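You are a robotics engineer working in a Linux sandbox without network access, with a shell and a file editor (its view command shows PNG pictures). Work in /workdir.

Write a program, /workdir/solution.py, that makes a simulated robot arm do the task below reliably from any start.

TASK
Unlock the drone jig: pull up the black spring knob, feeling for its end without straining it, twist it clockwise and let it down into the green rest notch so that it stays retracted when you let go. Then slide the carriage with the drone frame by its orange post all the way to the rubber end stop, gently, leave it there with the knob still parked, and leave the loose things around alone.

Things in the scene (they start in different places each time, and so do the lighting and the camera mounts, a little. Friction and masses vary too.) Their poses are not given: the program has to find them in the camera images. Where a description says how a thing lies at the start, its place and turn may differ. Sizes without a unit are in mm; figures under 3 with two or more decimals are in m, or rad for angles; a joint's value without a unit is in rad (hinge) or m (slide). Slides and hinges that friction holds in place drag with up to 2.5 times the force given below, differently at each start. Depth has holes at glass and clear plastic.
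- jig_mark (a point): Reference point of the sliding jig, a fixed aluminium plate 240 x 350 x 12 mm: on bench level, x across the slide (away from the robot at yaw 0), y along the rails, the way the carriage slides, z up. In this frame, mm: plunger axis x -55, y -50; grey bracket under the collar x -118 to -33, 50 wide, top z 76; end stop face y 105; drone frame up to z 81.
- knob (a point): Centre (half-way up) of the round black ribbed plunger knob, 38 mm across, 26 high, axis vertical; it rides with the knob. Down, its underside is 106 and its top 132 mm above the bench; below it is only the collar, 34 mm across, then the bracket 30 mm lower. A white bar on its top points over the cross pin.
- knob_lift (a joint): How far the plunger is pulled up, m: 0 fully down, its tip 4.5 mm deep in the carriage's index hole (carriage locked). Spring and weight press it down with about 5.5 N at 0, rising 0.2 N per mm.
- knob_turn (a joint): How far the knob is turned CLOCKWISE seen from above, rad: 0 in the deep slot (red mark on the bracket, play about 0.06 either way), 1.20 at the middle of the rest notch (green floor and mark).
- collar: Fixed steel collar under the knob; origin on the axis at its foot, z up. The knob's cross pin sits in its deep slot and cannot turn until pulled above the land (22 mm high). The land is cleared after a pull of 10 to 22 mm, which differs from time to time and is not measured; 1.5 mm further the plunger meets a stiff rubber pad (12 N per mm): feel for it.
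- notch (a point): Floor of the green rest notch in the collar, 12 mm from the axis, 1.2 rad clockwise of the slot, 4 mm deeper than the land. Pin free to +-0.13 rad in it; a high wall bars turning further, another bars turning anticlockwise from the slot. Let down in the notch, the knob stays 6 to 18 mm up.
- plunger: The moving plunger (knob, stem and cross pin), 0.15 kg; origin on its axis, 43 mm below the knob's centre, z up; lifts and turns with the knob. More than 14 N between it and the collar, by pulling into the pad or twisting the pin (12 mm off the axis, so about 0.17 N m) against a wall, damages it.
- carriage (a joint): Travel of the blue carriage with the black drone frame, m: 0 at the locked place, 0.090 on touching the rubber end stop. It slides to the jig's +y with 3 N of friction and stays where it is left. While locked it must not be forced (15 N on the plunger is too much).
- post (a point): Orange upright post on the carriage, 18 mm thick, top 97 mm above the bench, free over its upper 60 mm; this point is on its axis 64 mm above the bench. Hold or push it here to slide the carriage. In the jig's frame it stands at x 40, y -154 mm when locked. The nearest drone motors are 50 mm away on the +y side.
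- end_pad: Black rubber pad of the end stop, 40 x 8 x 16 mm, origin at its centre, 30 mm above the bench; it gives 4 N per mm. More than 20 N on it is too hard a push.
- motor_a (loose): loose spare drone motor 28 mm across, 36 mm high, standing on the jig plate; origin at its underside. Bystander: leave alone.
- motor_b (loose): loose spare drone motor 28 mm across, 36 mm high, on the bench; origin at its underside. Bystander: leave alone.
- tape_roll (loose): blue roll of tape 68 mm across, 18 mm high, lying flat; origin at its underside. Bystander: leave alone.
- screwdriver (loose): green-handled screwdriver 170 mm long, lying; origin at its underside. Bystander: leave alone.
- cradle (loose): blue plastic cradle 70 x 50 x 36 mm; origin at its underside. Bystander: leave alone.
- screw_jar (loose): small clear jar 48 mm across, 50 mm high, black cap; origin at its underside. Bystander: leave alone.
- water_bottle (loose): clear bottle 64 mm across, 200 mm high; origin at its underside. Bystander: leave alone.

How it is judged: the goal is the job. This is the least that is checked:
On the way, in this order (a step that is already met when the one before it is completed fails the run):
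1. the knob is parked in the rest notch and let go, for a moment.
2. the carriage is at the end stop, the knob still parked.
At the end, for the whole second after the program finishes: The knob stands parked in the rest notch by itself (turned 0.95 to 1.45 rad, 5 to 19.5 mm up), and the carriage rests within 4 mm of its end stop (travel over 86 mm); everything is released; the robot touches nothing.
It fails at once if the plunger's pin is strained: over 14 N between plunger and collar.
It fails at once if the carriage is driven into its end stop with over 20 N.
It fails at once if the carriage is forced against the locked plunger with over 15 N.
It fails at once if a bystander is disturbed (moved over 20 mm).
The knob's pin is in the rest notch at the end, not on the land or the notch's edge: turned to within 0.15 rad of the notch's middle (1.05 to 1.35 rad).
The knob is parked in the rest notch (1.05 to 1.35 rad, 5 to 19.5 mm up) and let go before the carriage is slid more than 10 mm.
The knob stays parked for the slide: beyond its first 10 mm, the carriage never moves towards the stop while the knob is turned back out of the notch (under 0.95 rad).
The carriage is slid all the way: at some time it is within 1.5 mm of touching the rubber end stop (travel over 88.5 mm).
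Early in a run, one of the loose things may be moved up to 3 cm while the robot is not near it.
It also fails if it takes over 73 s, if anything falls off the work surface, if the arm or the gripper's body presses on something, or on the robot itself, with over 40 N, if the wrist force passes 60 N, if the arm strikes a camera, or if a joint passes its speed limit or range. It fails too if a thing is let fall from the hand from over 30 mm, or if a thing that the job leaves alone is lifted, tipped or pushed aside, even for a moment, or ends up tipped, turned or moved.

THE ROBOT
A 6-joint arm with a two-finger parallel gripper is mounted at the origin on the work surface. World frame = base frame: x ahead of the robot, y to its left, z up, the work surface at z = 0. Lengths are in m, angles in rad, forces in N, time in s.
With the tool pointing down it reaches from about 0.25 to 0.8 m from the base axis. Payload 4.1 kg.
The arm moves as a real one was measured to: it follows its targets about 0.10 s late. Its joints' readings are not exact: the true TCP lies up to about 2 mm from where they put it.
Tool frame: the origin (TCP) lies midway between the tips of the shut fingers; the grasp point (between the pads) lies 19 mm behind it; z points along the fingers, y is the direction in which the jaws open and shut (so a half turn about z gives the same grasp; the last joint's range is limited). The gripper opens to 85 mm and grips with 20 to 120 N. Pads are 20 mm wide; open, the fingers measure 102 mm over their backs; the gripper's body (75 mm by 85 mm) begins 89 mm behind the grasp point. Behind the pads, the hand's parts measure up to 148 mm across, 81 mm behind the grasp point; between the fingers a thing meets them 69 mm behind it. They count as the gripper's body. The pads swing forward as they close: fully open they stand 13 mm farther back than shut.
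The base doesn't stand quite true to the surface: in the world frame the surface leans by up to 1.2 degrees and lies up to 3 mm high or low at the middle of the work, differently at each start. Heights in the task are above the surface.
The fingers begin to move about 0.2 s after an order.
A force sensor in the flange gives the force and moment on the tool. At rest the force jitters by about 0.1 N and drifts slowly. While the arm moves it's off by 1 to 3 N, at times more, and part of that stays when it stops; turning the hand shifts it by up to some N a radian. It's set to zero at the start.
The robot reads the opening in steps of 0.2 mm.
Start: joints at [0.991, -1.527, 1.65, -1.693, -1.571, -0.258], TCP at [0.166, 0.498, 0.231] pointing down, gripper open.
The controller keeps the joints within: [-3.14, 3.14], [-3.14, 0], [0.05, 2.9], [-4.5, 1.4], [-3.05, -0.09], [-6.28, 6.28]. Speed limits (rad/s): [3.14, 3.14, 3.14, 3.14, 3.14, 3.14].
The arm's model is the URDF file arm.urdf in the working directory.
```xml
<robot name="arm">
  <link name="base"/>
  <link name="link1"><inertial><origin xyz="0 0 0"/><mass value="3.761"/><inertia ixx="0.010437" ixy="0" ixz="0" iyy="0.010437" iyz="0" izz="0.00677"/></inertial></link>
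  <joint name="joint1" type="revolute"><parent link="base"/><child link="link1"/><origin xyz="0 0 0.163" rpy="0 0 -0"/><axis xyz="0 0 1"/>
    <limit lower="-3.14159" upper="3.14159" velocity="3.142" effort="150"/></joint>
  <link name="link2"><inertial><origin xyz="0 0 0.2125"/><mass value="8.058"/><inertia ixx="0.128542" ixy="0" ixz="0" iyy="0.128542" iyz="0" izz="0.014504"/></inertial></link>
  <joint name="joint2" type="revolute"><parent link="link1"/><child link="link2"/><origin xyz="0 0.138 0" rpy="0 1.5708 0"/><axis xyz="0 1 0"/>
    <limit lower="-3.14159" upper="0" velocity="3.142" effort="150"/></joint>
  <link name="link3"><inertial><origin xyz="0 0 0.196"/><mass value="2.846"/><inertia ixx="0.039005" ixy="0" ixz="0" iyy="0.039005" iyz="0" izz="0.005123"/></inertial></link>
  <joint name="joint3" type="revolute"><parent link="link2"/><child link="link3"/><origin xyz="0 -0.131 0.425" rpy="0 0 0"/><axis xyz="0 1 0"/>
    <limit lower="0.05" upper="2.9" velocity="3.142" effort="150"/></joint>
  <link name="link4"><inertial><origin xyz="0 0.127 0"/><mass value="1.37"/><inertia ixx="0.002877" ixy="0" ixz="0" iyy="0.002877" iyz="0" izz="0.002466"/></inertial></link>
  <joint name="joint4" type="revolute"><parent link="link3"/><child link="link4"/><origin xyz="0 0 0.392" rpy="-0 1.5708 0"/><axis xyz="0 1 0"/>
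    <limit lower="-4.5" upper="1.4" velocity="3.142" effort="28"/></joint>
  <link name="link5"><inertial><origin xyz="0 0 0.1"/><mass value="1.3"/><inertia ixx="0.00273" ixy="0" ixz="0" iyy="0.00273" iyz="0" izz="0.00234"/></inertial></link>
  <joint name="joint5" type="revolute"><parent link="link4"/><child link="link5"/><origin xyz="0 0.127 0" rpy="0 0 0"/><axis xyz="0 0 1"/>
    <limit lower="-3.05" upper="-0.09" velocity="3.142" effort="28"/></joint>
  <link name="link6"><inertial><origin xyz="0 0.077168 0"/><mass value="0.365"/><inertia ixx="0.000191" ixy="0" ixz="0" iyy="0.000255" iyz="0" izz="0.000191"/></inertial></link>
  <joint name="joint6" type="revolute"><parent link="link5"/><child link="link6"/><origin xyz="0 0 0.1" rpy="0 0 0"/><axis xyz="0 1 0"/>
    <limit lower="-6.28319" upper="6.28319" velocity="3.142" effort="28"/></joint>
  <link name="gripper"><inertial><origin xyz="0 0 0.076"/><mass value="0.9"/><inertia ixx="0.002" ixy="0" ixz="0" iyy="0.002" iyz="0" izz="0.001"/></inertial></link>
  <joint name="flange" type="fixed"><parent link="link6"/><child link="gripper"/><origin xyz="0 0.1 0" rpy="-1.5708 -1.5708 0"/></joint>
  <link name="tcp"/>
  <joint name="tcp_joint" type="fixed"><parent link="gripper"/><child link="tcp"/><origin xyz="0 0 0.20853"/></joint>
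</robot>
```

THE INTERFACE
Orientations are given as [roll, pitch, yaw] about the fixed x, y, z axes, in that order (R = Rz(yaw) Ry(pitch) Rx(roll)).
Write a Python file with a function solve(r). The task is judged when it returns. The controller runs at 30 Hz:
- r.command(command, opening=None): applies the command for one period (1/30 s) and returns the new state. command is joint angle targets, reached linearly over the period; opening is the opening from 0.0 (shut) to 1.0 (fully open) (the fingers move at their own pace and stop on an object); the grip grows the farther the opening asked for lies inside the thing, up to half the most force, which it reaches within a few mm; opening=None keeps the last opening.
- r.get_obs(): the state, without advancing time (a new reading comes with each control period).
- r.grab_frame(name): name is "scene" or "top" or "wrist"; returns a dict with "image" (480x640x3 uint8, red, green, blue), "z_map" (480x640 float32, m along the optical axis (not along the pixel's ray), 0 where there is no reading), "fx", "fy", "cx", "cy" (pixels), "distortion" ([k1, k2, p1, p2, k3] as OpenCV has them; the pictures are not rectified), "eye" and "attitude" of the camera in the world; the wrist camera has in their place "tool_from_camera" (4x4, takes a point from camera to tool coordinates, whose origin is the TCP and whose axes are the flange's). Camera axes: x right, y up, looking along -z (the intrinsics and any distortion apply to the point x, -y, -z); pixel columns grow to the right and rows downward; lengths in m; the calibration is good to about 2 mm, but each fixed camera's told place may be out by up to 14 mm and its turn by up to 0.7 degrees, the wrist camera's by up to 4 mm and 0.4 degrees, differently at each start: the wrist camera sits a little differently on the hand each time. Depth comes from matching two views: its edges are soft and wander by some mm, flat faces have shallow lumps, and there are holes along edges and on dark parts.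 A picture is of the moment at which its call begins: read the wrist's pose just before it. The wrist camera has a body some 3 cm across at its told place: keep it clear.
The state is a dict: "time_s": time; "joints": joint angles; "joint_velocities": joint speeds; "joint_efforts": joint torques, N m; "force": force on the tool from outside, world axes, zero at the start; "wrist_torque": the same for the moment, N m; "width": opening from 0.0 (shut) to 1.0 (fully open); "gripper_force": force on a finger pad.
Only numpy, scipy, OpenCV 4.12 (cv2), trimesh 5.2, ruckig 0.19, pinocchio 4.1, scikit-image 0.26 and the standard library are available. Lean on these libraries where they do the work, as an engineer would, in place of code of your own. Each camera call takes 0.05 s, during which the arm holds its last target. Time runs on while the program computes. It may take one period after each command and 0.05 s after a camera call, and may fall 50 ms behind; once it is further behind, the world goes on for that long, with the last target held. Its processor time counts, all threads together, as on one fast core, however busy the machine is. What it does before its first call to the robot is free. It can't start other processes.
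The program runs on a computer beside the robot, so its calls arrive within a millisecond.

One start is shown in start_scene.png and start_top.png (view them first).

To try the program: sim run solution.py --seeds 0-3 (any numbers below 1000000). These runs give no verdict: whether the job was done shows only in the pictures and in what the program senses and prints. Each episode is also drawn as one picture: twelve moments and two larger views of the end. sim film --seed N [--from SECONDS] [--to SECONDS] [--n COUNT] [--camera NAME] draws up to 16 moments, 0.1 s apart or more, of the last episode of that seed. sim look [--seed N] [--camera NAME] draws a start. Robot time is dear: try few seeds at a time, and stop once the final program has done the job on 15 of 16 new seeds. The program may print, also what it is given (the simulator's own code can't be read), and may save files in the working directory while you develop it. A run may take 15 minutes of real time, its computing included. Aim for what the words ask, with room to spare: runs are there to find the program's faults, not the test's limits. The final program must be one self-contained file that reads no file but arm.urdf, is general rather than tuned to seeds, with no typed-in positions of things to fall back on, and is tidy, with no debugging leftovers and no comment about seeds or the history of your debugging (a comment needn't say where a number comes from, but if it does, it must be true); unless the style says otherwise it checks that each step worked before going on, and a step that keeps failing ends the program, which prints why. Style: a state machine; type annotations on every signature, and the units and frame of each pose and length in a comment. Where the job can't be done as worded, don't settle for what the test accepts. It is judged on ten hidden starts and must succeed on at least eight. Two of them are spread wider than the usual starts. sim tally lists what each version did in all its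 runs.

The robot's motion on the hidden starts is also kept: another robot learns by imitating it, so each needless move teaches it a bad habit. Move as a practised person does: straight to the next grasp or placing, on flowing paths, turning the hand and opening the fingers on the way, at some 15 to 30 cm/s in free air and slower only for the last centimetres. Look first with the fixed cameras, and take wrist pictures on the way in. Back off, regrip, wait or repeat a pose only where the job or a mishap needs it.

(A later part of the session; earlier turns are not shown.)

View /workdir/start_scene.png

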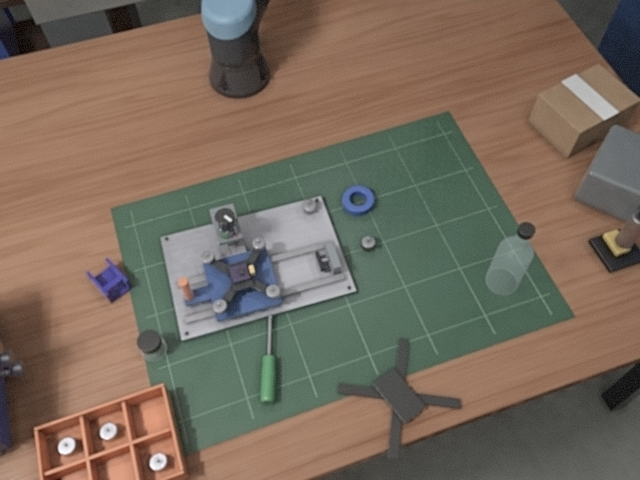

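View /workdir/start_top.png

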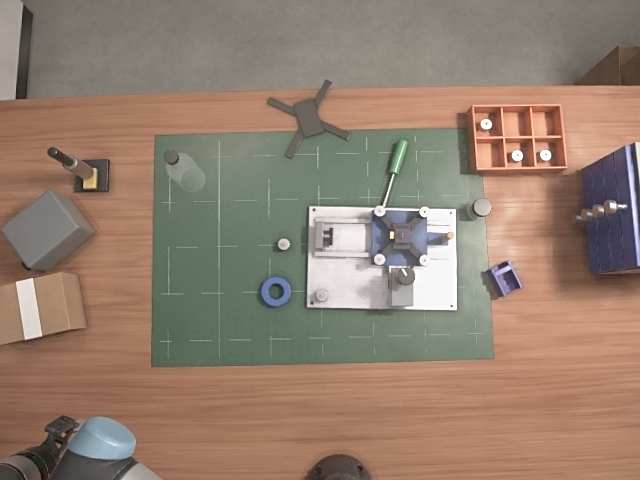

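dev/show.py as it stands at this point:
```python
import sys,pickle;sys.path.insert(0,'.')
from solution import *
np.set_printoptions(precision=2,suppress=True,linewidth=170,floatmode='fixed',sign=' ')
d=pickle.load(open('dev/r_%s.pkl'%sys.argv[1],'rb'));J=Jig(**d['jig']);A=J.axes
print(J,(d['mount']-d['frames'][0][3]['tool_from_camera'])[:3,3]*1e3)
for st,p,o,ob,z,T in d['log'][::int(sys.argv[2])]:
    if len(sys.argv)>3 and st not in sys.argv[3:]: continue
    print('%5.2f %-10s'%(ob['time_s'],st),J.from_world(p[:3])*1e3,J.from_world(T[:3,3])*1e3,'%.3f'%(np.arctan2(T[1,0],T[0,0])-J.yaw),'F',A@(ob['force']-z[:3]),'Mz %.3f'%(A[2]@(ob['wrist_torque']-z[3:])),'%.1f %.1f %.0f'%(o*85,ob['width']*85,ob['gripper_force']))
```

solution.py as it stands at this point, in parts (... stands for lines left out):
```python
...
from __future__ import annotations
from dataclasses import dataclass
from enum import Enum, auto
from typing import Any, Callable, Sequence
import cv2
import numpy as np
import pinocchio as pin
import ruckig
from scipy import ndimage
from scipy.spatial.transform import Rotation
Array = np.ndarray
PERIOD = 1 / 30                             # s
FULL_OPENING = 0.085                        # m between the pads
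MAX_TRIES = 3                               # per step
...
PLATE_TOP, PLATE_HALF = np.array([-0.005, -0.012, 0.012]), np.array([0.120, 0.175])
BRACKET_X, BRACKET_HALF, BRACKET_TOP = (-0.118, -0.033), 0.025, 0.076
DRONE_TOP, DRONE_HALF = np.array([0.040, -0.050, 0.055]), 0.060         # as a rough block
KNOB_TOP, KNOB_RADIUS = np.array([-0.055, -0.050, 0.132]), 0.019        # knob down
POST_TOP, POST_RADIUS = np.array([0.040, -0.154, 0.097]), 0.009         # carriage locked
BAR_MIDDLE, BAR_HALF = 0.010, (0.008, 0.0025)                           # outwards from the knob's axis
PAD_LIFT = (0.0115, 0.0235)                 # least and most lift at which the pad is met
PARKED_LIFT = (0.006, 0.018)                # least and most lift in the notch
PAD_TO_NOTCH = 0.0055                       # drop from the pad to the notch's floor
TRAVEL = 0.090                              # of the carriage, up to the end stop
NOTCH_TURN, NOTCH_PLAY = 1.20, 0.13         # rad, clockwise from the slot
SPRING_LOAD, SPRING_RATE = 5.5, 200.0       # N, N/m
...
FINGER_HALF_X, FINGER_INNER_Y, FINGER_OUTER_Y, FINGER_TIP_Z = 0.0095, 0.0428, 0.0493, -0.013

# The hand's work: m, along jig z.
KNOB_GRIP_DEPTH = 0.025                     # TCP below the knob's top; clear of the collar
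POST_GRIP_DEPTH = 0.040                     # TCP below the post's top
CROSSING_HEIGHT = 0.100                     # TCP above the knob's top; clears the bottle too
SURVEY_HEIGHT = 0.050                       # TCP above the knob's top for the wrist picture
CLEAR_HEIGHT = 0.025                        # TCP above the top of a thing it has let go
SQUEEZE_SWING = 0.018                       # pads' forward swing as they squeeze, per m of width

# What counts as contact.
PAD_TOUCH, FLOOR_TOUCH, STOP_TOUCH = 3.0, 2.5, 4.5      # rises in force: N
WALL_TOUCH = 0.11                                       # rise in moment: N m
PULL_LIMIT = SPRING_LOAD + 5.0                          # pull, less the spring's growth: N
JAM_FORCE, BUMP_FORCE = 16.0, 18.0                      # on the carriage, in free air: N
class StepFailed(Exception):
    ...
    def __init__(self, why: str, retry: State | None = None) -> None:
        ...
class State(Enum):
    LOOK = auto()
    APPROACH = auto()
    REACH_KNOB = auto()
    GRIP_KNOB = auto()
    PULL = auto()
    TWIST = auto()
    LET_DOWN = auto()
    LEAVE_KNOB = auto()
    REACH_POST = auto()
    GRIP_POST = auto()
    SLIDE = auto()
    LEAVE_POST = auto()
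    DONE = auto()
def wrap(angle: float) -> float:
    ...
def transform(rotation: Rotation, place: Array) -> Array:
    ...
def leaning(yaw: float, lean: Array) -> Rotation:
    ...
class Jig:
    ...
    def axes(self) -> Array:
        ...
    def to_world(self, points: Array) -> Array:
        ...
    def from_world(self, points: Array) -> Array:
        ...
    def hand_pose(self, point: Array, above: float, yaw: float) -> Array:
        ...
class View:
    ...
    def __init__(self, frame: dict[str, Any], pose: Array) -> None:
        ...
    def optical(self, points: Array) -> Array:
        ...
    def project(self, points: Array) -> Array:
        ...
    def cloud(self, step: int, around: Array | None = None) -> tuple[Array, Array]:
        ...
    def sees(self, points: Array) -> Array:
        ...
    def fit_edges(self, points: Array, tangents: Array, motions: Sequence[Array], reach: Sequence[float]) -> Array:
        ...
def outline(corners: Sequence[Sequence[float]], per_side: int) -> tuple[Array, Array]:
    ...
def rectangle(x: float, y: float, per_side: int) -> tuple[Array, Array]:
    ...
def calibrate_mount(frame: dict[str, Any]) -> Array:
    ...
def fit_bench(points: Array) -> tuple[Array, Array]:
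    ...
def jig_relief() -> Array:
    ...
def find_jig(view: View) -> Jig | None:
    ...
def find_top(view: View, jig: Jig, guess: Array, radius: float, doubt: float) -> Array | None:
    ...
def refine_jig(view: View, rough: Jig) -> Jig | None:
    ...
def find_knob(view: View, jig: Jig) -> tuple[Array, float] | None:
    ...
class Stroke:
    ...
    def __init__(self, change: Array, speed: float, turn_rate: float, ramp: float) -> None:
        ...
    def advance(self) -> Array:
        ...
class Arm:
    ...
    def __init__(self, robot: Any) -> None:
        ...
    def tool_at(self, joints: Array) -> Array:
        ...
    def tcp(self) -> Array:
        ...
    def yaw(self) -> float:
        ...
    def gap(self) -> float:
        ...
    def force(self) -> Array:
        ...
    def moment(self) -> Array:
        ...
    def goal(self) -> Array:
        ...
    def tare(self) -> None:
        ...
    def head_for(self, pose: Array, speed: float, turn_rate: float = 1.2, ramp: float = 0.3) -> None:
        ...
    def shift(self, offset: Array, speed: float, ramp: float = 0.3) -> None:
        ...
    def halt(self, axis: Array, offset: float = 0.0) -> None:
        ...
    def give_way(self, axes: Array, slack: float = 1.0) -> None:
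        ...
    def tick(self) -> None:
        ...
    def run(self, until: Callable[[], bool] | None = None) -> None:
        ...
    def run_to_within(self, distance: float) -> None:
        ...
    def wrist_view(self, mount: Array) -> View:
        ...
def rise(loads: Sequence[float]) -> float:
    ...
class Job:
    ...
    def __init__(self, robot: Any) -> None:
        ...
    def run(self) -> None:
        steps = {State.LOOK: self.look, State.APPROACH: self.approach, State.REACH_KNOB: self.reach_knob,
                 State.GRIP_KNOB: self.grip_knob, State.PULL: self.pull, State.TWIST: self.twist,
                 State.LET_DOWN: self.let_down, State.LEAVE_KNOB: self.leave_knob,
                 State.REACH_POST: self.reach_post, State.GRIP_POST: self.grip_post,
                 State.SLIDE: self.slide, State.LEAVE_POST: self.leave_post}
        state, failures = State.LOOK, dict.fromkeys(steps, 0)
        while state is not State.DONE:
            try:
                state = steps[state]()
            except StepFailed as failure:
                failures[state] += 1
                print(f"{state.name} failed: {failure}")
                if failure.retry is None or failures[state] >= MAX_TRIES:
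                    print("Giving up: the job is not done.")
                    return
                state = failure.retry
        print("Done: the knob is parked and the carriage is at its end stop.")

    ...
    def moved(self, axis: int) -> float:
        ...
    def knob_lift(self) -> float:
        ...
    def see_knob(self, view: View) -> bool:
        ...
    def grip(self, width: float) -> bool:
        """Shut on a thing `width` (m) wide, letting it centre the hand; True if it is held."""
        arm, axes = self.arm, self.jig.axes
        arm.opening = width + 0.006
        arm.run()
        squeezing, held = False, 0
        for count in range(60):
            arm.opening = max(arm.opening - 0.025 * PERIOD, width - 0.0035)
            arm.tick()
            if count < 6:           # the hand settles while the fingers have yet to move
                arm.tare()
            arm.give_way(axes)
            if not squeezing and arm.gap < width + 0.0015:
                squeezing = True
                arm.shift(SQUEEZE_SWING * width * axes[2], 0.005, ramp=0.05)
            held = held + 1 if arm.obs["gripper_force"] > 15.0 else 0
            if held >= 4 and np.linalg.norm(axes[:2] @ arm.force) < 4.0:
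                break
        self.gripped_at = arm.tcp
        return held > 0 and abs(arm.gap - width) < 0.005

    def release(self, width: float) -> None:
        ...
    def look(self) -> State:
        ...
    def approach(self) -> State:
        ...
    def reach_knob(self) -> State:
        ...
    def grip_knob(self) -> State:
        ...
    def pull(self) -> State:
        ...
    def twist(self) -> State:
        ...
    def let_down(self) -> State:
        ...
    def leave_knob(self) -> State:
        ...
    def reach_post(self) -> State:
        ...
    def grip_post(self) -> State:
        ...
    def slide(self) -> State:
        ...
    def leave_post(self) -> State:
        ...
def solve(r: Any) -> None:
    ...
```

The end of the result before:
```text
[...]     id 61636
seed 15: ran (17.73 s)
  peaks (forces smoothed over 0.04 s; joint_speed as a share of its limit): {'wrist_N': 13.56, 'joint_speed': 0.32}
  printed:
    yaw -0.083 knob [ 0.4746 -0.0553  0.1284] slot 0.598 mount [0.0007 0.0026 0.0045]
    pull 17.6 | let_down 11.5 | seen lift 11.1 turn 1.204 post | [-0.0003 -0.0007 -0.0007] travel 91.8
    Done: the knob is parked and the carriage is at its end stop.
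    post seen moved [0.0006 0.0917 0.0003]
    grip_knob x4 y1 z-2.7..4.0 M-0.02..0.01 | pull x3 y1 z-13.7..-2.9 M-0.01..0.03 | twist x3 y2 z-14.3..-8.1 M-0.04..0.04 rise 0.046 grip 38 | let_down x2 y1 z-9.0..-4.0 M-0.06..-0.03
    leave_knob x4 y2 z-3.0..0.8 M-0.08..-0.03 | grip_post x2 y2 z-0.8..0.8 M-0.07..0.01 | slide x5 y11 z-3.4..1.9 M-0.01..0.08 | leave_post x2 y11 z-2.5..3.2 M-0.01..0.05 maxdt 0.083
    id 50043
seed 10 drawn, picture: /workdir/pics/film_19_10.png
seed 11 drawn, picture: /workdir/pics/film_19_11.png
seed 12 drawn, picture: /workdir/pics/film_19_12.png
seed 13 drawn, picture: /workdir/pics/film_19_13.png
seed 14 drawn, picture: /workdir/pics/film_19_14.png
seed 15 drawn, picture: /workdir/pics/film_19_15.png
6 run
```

```bash
cd /workdir; cat > dev/t6.py <<'E'
import sys,pickle,glob,time;sys.path.insert(0,'.')
from solution import *
np.set_printoptions(precision=1,suppress=True,sign=' ',floatmode='fixed');cv2.setNumThreads(1)
for fn in sorted(glob.glob('dev/r_*.pkl')):
    d=pickle.load(open(fn,'rb'));F=d['frames'];m=d['mount'];J=Jig(**d['jig'])
    k,h2=find_knob(View(F[3][3],F[3][2]@m),J);dk=(J.from_world(k)-KNOB_TOP)*1e3
    e=complex(*dk[:2])/(1-np.exp(1.2j))
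    P=[l for l in d['log'] if l[0]=='pull'][-6];Q=[l for l in d['log'] if l[0]=='let_down'][-6]
    print(fn,'mount',(m-F[0][3]['tool_from_camera'])[:3,3]*1e3,'e %.1f %.1f'%(e.real,e.imag),'seen1 in tool',((J.knob-P[5][:3,3])@P[5][:3,:3])[:2]*1e3,'seen2 in tool',((k-Q[5][:3,3])@Q[5][:3,:3])[:2]*1e3)
E
python dev/t6.py; python dev/show.py 64944 1 grip_knob | tail -18
```

```text
dev/r_13576.pkl mount [ 2.8 -2.5  3.8] e -0.3 0.4 seen1 in tool [ 0.0 -0.9] seen2 in tool [-0.6 -0.4]
dev/r_22122.pkl mount [ 3.3  1.2 -0.2] e -0.4 -0.0 seen1 in tool [-0.1 -0.3] seen2 in tool [-0.5 -0.2]
dev/r_41771.pkl mount [ 2.8  1.3  2.5] e -0.3 -0.3 seen1 in tool [ 0.0 -0.4] seen2 in tool [-0.8 -0.2]
dev/r_50043.pkl mount [ 0.7  2.6  4.5] e -0.5 -0.8 seen1 in tool [ 0.1  0.2] seen2 in tool [-0.7  0.5]
dev/r_5164.pkl mount [ 3.6 -2.6  1.8] e -1.3 -1.3 seen1 in tool [-0.1  0.6] seen2 in tool [-1.3  0.2]
dev/r_61636.pkl mount [ 2.5 -1.8  3.2] e -0.6 -0.5 seen1 in tool [-0.0  0.5] seen2 in tool [-0.3  0.2]
dev/r_64944.pkl mount [ 1.1 -3.4  4.1] e -0.6 -0.6 seen1 in tool [-0.1  0.6] seen2 in tool [-0.5 -0.0]
dev/r_67770.pkl mount [-0.3 -0.6  5.0] e -0.3 -0.4 seen1 in tool [-0.1  0.1] seen2 in tool [-0.4  0.2]
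dev/r_75456.pkl mount [ 4.0 -2.0  1.7] e -0.6 -0.6 seen1 in tool [-0.0  0.1] seen2 in tool [-0.7  0.1]
 3.75 grip_knob  [-55.00 -50.00 107.00] [-55.12 -49.99 107.25] 1.200 F [-0.50  0.12  0.73] Mz -0.003 42.3 44.7 0
 3.78 grip_knob  [-55.00 -50.00 107.00] [-55.10 -49.99 107.05] 1.200 F [ 0.15  0.12  0.31] Mz 0.001 41.5 44.1 0
 3.82 grip_knob  [-55.00 -50.00 107.00] [-55.05 -50.01 107.02] 1.200 F [-0.04 -0.20  0.53] Mz 0.007 40.7 44.1 0
 3.85 grip_knob  [-55.00 -50.00 107.00] [-55.05 -49.98 106.95] 1.200 F [-0.15 -0.02 -0.05] Mz 0.007 39.8 44.1 0
 3.88 grip_knob  [-55.00 -50.00 107.00] [-55.02 -50.00 106.99] 1.200 F [ 0.01 -0.12 -0.08] Mz -0.013 39.0 44.1 0
 3.92 grip_knob  [-55.00 -50.00 107.00] [-55.01 -50.01 106.98] 1.200 F [ 0.07 -0.04  0.02] Mz 0.002 38.2 43.2 0
 3.95 grip_knob  [-55.00 -50.00 107.00] [-54.98 -49.99 107.02] 1.200 F [-0.14 -0.27 -0.26] Mz 0.008 37.3 42.4 0
 3.98 grip_knob  [-55.00 -50.00 107.00] [-55.01 -49.99 106.99] 1.200 F [ 0.11 -0.24  0.20] Mz 0.003 36.5 41.5 0
 4.02 grip_knob  [-55.00 -50.00 107.00] [-54.99 -50.04 107.01] 1.200 F [ 0.14 -0.03 -0.18] Mz 0.004 35.7 40.7 0
 4.05 grip_knob  [-55.00 -50.00 107.00] [-55.01 -50.00 107.01] 1.200 F [ 0.03 -0.09 -0.15] Mz -0.002 34.8 40.0 0
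 4.08 grip_knob  [-55.00 -50.00 107.00] [-55.03 -50.00 106.98] 1.200 F [-0.90  0.15  0.81] Mz 0.002 34.5 39.2 0
 4.12 grip_knob  [-55.00 -50.00 107.05] [-55.19 -49.91 106.97] 1.200 F [-4.34  1.18  3.65] Mz -0.006 34.5 38.3 2
 4.15 grip_knob  [-55.02 -50.00 107.23] [-55.39 -49.83 106.97] 1.200 F [-6.88  1.96  6.44] Mz 0.013 34.5 37.4 5
 4.18 grip_knob  [-55.07 -49.99 107.43] [-55.40 -49.79 107.08] 1.200 F [-6.82  1.93  6.17] Mz 0.008 34.5 36.8 14
 4.22 grip_knob  [-55.11 -49.98 107.64] [-55.43 -49.80 107.23] 1.200 F [-6.44  1.84  4.89] Mz 0.014 34.5 36.2 25
 4.25 grip_knob  [-55.15 -49.98 107.80] [-55.45 -49.78 107.40] 1.200 F [-5.60  1.91  3.74] Mz 0.030 34.5 35.5 35
 4.28 grip_knob  [-55.18 -49.97 107.83] [-55.50 -49.78 107.47] 1.200 F [-4.01  1.29  0.93] Mz 0.020 34.5 35.3 39
 4.32 grip_knob  [-55.21 -49.97 107.83] [-55.57 -49.75 107.49] 1.200 F [-2.73  1.32 -1.11] Mz 0.003 34.5 35.3 40
```

```bash
cd /workdir; head -8 dev/edit.py > dev/e3.py; cat >> dev/e3.py <<'E'
rep("SQUEEZE_SWING = 0.018 ","SQUEEZE_SWING = 0.026 ")
rep("arm.gap < width + 0.0015","arm.gap < width + 0.003")
rep("axes[2], 0.005, ramp=0.05)","axes[2], 0.0045, ramp=0.05)")
rep('''        print("Done: the knob is parked and the carriage is at its end stop.")''','''        print(f"Done: knob parked at {self.turn:.2f} rad, {1000 * self.knob_lift():.1f} mm up; "
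              f"end stop felt after {1000 * self.moved(1):.1f} mm.")''')
open('solution.py','w').write(s)
E
python dev/e3.py
python - <<'E'
base=open('solution.py').read()+open('dev/wrap.py').read()
open('dev/f1.py','w').write(base.replace("#HOOK","""tw=job.twist;c=[]
        def bad():
            if not c: c.append(1); job.turn=0.5; r_=tw(); job.turn=0.; return r_
            return tw()
        job.twist=bad"""))
open('dev/f2.py','w').write(base.replace("#HOOK","""pl=job.pull;c=[]
        def bad():
            global PAD_TOUCH
            PAD_TOUCH=3.0 if c else -1; c.append(1); return pl()
        job.pull=bad"""))
E
sim run dev/f1.py --seeds 13; sim run dev/f2.py --seeds 14
```

```text
seed 13: ran (21.28 s)
  peaks (forces smoothed over 0.04 s; joint_speed as a share of its limit): {'wrist_N': 12.87, 'joint_speed': 0.32}
  printed:
    yaw -0.185 knob [ 0.4894 -0.0619  0.1311] slot 0.572 mount [ 0.0011 -0.0034  0.0041]
    pull 16.2 | let_down 14.2 | LEAVE_KNOB failed: the knob stands at 0.70 rad, 14 mm up
    pull 2.4 | let_down -3.7 | seen lift 10.3 turn 1.191 post | [-0.0017 -0.0011 -0.0004] travel 91.8
    Done: knob parked at 1.19 rad, 10.3 mm up; end stop felt after 91.7 mm.
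    post seen moved [ 0.0011  0.0915 -0.0003]
    grip_knob x7 y2 z-3.1..5.4 M-0.04..0.03 | pull x4 y1 z-13.1..-3.4 M-0.01..0.04 | twist x3 y2 z-13.7..-8.3 M-0.05..0.04 rise 0.042 grip 39 | let_down x2 y2 z-9.2..-4.4 M-0.06..-0.00
    leave_knob x1 y3 z-4.5..0.5 M-0.06..-0.01 | grip_post x1 y2 z-3.1..0.5 M-0.06..0.03 | slide x7 y11 z-5.8..-1.0 M0.00..0.08 | leave_post x3 y11 z-2.1..0.4 M-0.01..0.05 maxdt 0.083
    id 64944
seed 13 drawn, picture: /workdir/pics/film_20_13.png
1 run
seed 14: ran (23.72 s)
  peaks (forces smoothed over 0.04 s; joint_speed as a share of its limit): {'wrist_N': 13.1, 'joint_speed': 0.32}
  printed:
    yaw 0.205 knob [ 0.4577 -0.0755  0.1306] slot 0.580 mount [ 0.0025 -0.0018  0.0032]
    pull 9.6 | TWIST failed: the knob resists turning
    let_down -0.1 | LEAVE_KNOB failed: the knob stands at 0.05 rad, 0 mm up
    pull 16.0 | let_down 10.0 | seen lift 9.8 turn 1.205 post | [-0.0017 -0.0014 -0.0001] travel 91.7
    Done: knob parked at 1.20 rad, 9.8 mm up; end stop felt after 91.5 mm.
    post seen moved [ 0.0011  0.0912 -0.0002]
    grip_knob x5 y2 z-4.7..4.4 M-0.01..0.03 | pull x2 y2 z-13.3..-4.8 M-0.01..0.03 | twist x2 y3 z-13.9..-7.0 M-0.01..0.14 rise 0.120 grip 39 | let_down x3 y3 z-8.9..0.0 M-0.00..0.18
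    leave_knob x5 y4 z-2.9..2.3 M-0.01..0.04 | grip_post x1 y5 z-1.1..1.6 M-0.01..0.02 | slide x6 y9 z-5.1..-0.1 M-0.00..0.07 | leave_post x3 y9 z-2.8..1.5 M-0.01..0.04 maxdt 0.083
    id 61636
seed 14 drawn, picture: /workdir/pics/film_21_14.png
1 run
```

```bash
cd /workdir; sed -n 22,62p solution.py; grep -n "print(" solution.py; awk 'length>120' solution.py; sim run solution.py --seeds 100-107 | grep -v drawn
```

```text

Array = np.ndarray

PERIOD = 1 / 30                             # s
FULL_OPENING = 0.085                        # m between the pads
MAX_TRIES = 3                               # per step

# The jig: m, jig frame. A part's TOP is the middle, or the height, of its upper face.
PLATE_TOP, PLATE_HALF = np.array([-0.005, -0.012, 0.012]), np.array([0.120, 0.175])
BRACKET_X, BRACKET_HALF, BRACKET_TOP = (-0.118, -0.033), 0.025, 0.076
DRONE_TOP, DRONE_HALF = np.array([0.040, -0.050, 0.055]), 0.060         # as a rough block
KNOB_TOP, KNOB_RADIUS = np.array([-0.055, -0.050, 0.132]), 0.019        # knob down
POST_TOP, POST_RADIUS = np.array([0.040, -0.154, 0.097]), 0.009         # carriage locked
BAR_MIDDLE, BAR_HALF = 0.010, (0.008, 0.0025)                           # outwards from the knob's axis
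PAD_LIFT = (0.0115, 0.0235)                 # least and most lift at which the pad is met
PARKED_LIFT = (0.006, 0.018)                # least and most lift in the notch
PAD_TO_NOTCH = 0.0055                       # drop from the pad to the notch's floor
TRAVEL = 0.090                              # of the carriage, up to the end stop
NOTCH_TURN, NOTCH_PLAY = 1.20, 0.13         # rad, clockwise from the slot
SPRING_LOAD, SPRING_RATE = 5.5, 200.0       # N, N/m

# An open finger pad as the wrist camera sees it: m, tool frame.
FINGER_HALF_X, FINGER_INNER_Y, FINGER_OUTER_Y, FINGER_TIP_Z = 0.0095, 0.0428, 0.0493, -0.013

# The hand's work: m, along jig z.
KNOB_GRIP_DEPTH = 0.025                     # TCP below the knob's top; clear of the collar
POST_GRIP_DEPTH = 0.040                     # TCP below the post's top
CROSSING_HEIGHT = 0.100                     # TCP above the knob's top; clears the bottle too
SURVEY_HEIGHT = 0.050                       # TCP above the knob's top for the wrist picture
CLEAR_HEIGHT = 0.025                        # TCP above the top of a thing it has let go
SQUEEZE_SWING = 0.026                       # pads' forward swing as they squeeze, per m of width

# What counts as contact.
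PAD_TOUCH, FLOOR_TOUCH, STOP_TOUCH = 3.0, 2.5, 4.5      # rises in force: N
WALL_TOUCH = 0.11                                       # rise in moment: N m
PULL_LIMIT = SPRING_LOAD + 5.0                          # pull, less the spring's growth: N
JAM_FORCE, BUMP_FORCE = 16.0, 18.0                      # on the carriage, in free air: N


class StepFailed(Exception):
    """A step's check failed; `retry` is the state to go on from, None to give up."""
485:                print(f"{state.name} failed: {failure}")
487:                    print("Giving up: the job is not done.")
490:        print(f"Done: knob parked at {self.turn:.2f} rad, {1000 * self.knob_lift():.1f} mm up; "
seed 100: ran (19.05 s)
  peaks (forces smoothed over 0.04 s; joint_speed as a share of its limit): {'wrist_N': 14.02, 'joint_speed': 0.32}
  printed:
    Done: knob parked at 1.21 rad, 16.8 mm up; end stop felt after 91.7 mm.
seed 101: ran (18.08 s)
  peaks (forces smoothed over 0.04 s; joint_speed as a share of its limit): {'wrist_N': 13.64, 'joint_speed': 0.32}
  printed:
    Done: knob parked at 1.19 rad, 14.3 mm up; end stop felt after 91.6 mm.
seed 102: ran (17.65 s)
  peaks (forces smoothed over 0.04 s; joint_speed as a share of its limit): {'wrist_N': 13.45, 'joint_speed': 0.32}
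  printed:
    Done: knob parked at 1.21 rad, 14.3 mm up; end stop felt after 91.5 mm.
seed 103: ran (18.62 s)
  peaks (forces smoothed over 0.04 s; joint_speed as a share of its limit): {'wrist_N': 13.48, 'joint_speed': 0.36}
  printed:
    Done: knob parked at 1.20 rad, 15.8 mm up; end stop felt after 91.3 mm.
seed 104: ran (17.68 s)
  peaks (forces smoothed over 0.04 s; joint_speed as a share of its limit): {'wrist_N': 12.17, 'joint_speed': 0.33}
  printed:
    Done: knob parked at 1.19 rad, 12.2 mm up; end stop felt after 91.4 mm.
seed 105: ran (16.18 s)
  peaks (forces smoothed over 0.04 s; joint_speed as a share of its limit): {'wrist_N': 11.98, 'joint_speed': 0.32}
  printed:
    Done: knob parked at 1.19 rad, 6.1 mm up; end stop felt after 92.0 mm.
seed 106: ran (17.72 s)
  peaks (forces smoothed over 0.04 s; joint_speed as a share of its limit): {'wrist_N': 12.77, 'joint_speed': 0.32}
  printed:
    Done: knob parked at 1.19 rad, 12.7 mm up; end stop felt after 91.6 mm.
seed 107: ran (18.78 s)
  peaks (forces smoothed over 0.04 s; joint_speed as a share of its limit): {'wrist_N': 13.53, 'joint_speed': 0.32}
  printed:
    Done: knob parked at 1.19 rad, 15.9 mm up; end stop felt after 91.0 mm.
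8 run
```

```bash
cd /workdir; sim run solution.py --seeds 108-115 | grep -v drawn; sim tally solution.py; python - <<'E'
import cv2,glob,numpy as np
ims=[cv2.resize(cv2.imread(glob.glob('pics/film_*_%d.png'%s)[0])[675:,:600],(480,360)) for s in range(100,116)]
cv2.imwrite('dev/a.png',np.vstack([np.hstack(ims[i:i+4]) for i in range(0,16,4)]))
ims=[]
for s in range(100,116):
    m=cv2.imread(glob.glob('pics/film_*_%d.png'%s)[0]);ims.append(np.hstack([m[:225,30:280],m[450:675,930:1180]]))
cv2.imwrite('dev/b.png',np.vstack([np.hstack(ims[i:i+4]) for i in range(0,16,4)]))
E
```

View /workdir/dev/a.png

View /workdir/dev/b.png

```text
seed 108: ran (16.52 s)
  peaks (forces smoothed over 0.04 s; joint_speed as a share of its limit): {'wrist_N': 12.12, 'joint_speed': 0.32}
  printed:
    Done: knob parked at 1.20 rad, 8.0 mm up; end stop felt after 91.5 mm.
seed 109: ran (18.28 s)
  peaks (forces smoothed over 0.04 s; joint_speed as a share of its limit): {'wrist_N': 14.17, 'joint_speed': 0.32}
  printed:
    Done: knob parked at 1.20 rad, 16.9 mm up; end stop felt after 91.7 mm.
seed 110: ran (17.68 s)
  peaks (forces smoothed over 0.04 s; joint_speed as a share of its limit): {'wrist_N': 13.26, 'joint_speed': 0.32}
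  printed:
    Done: knob parked at 1.20 rad, 14.4 mm up; end stop felt after 91.6 mm.
seed 111: ran (18.35 s)
  peaks (forces smoothed over 0.04 s; joint_speed as a share of its limit): {'wrist_N': 13.97, 'joint_speed': 0.32}
  printed:
    Done: knob parked at 1.20 rad, 14.8 mm up; end stop felt after 91.5 mm.
seed 112: ran (15.65 s)
  peaks (forces smoothed over 0.04 s; joint_speed as a share of its limit): {'wrist_N': 11.53, 'joint_speed': 0.32}
  printed:
    Done: knob parked at 1.21 rad, 6.4 mm up; end stop felt after 91.2 mm.
seed 113: ran (17.95 s)
  peaks (forces smoothed over 0.04 s; joint_speed as a share of its limit): {'wrist_N': 13.82, 'joint_speed': 0.32}
  printed:
    Done: knob parked at 1.19 rad, 14.6 mm up; end stop felt after 91.3 mm.
seed 114: ran (16.52 s)
  peaks (forces smoothed over 0.04 s; joint_speed as a share of its limit): {'wrist_N': 12.47, 'joint_speed': 0.32}
  printed:
    Done: knob parked at 1.19 rad, 7.8 mm up; end stop felt after 91.6 mm.
seed 115: ran (16.58 s)
  peaks (forces smoothed over 0.04 s; joint_speed as a share of its limit): {'wrist_N': 12.82, 'joint_speed': 0.32}
  printed:
    Done: knob parked at 1.20 rad, 8.6 mm up; end stop felt after 91.6 mm.
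8 run
version 1, dev/cap.py: 6 runs, on seeds 0-5; peak wrist force 0 N, highest fall 0 mm, largest shift of a thing to be left alone 0 mm
version 2, dev/cap2.py: 3 runs, on seeds 0-2; peak wrist force 1 N, highest fall 0 mm, largest shift of a thing to be left alone 0 mm
version 3, dev/logged.py: 1 runs, on seeds 0; peak wrist force 13 N, highest fall 0 mm, largest shift of a thing to be left alone 0 mm
version 4, dev/logged.py: 3 runs, on seeds 0-2; peak wrist force 14 N, highest fall 0 mm, largest shift of a thing to be left alone 0 mm
version 5, dev/logged.py: 6 runs, on seeds 10-15; peak wrist force 14 N, highest fall 0 mm, largest shift of a thing to be left alone 0 mm
version 6, dev/f1.py: 1 runs, on seeds 13; peak wrist force 13 N, highest fall 0 mm, largest shift of a thing to be left alone 0 mm
version 7, dev/f2.py: 1 runs, on seeds 14; peak wrist force 13 N, highest fall 0 mm, largest shift of a thing to be left alone 0 mm
version 8, solution.py as it stands: 16 runs, on seeds 100-115; peak wrist force 14 N, highest fall 0 mm, largest shift of a thing to be left alone 0 mm
```

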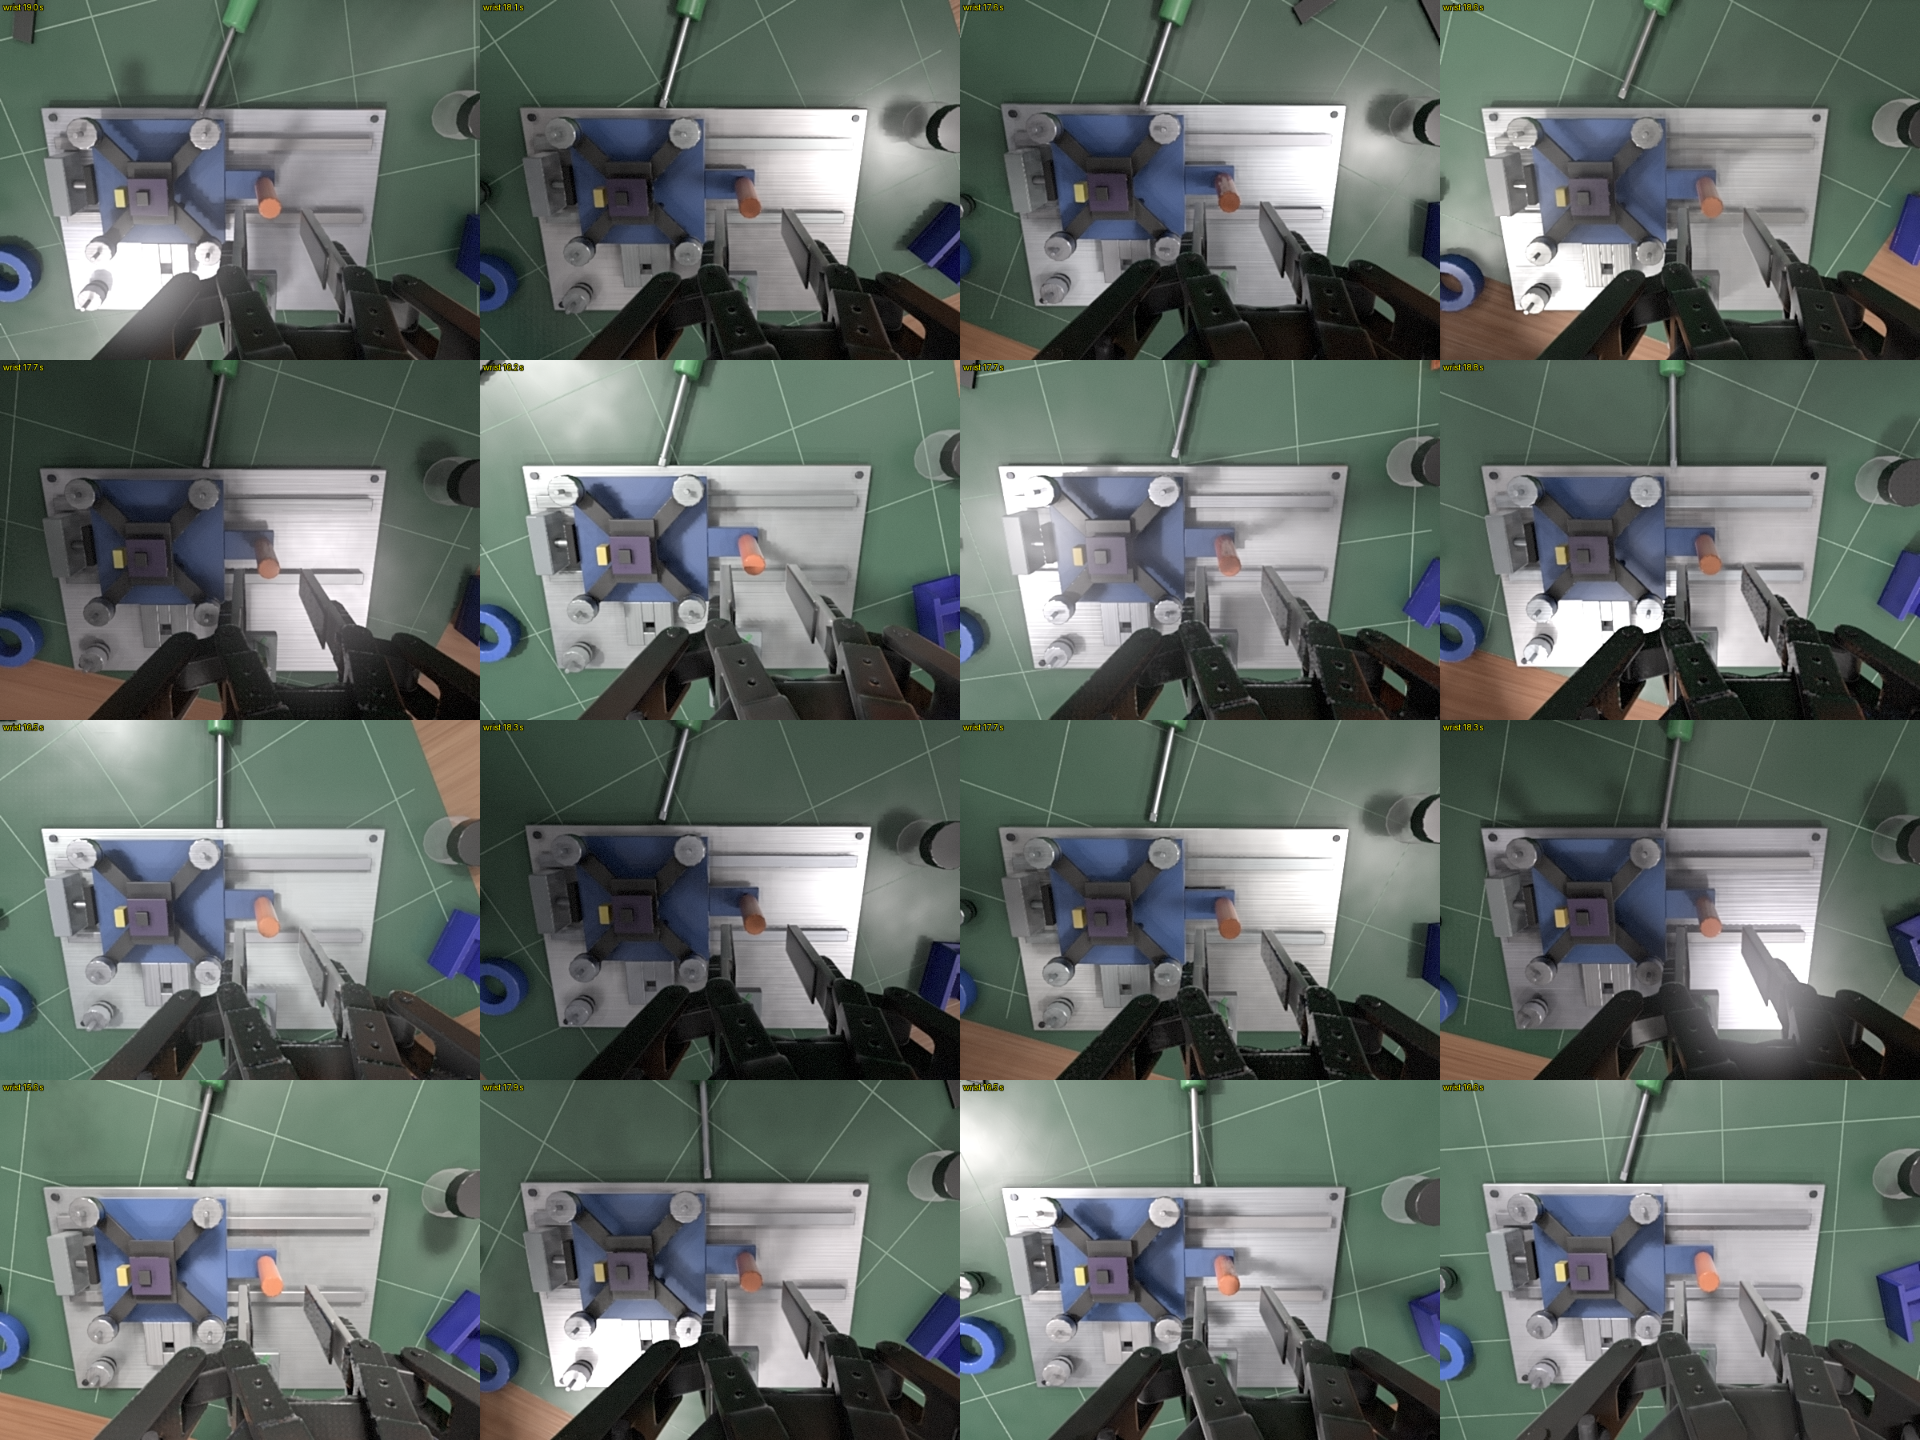

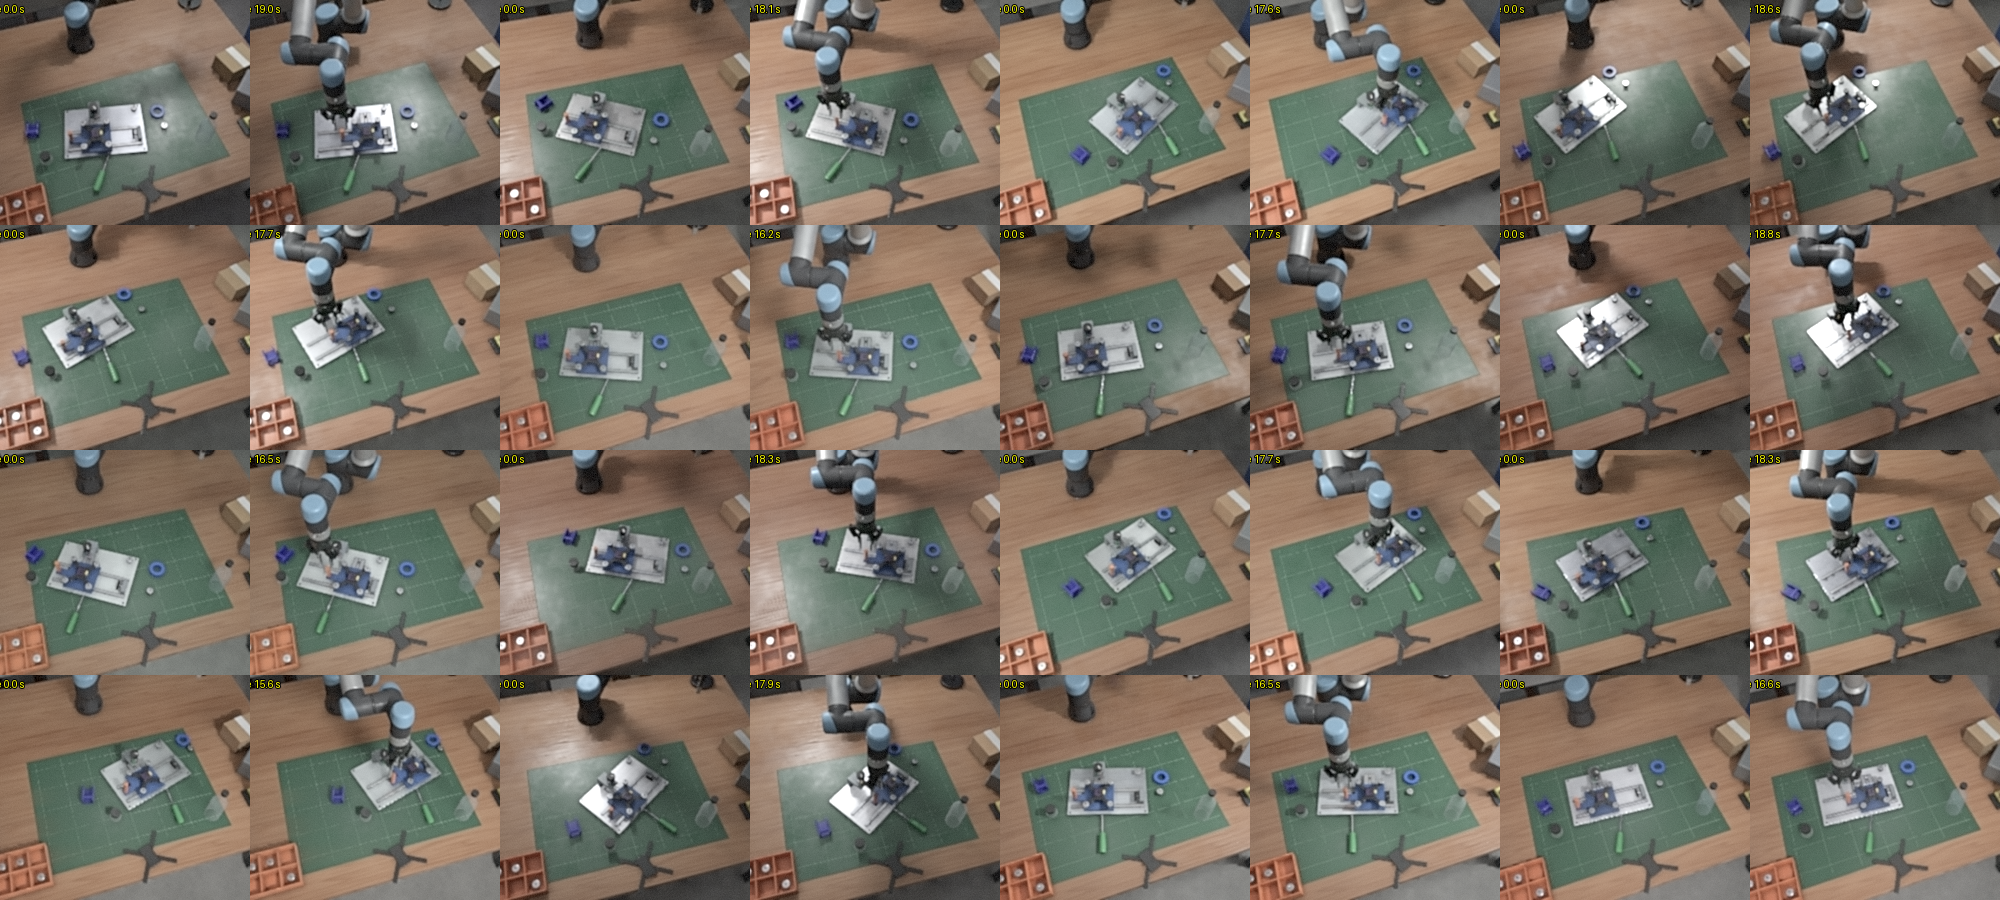

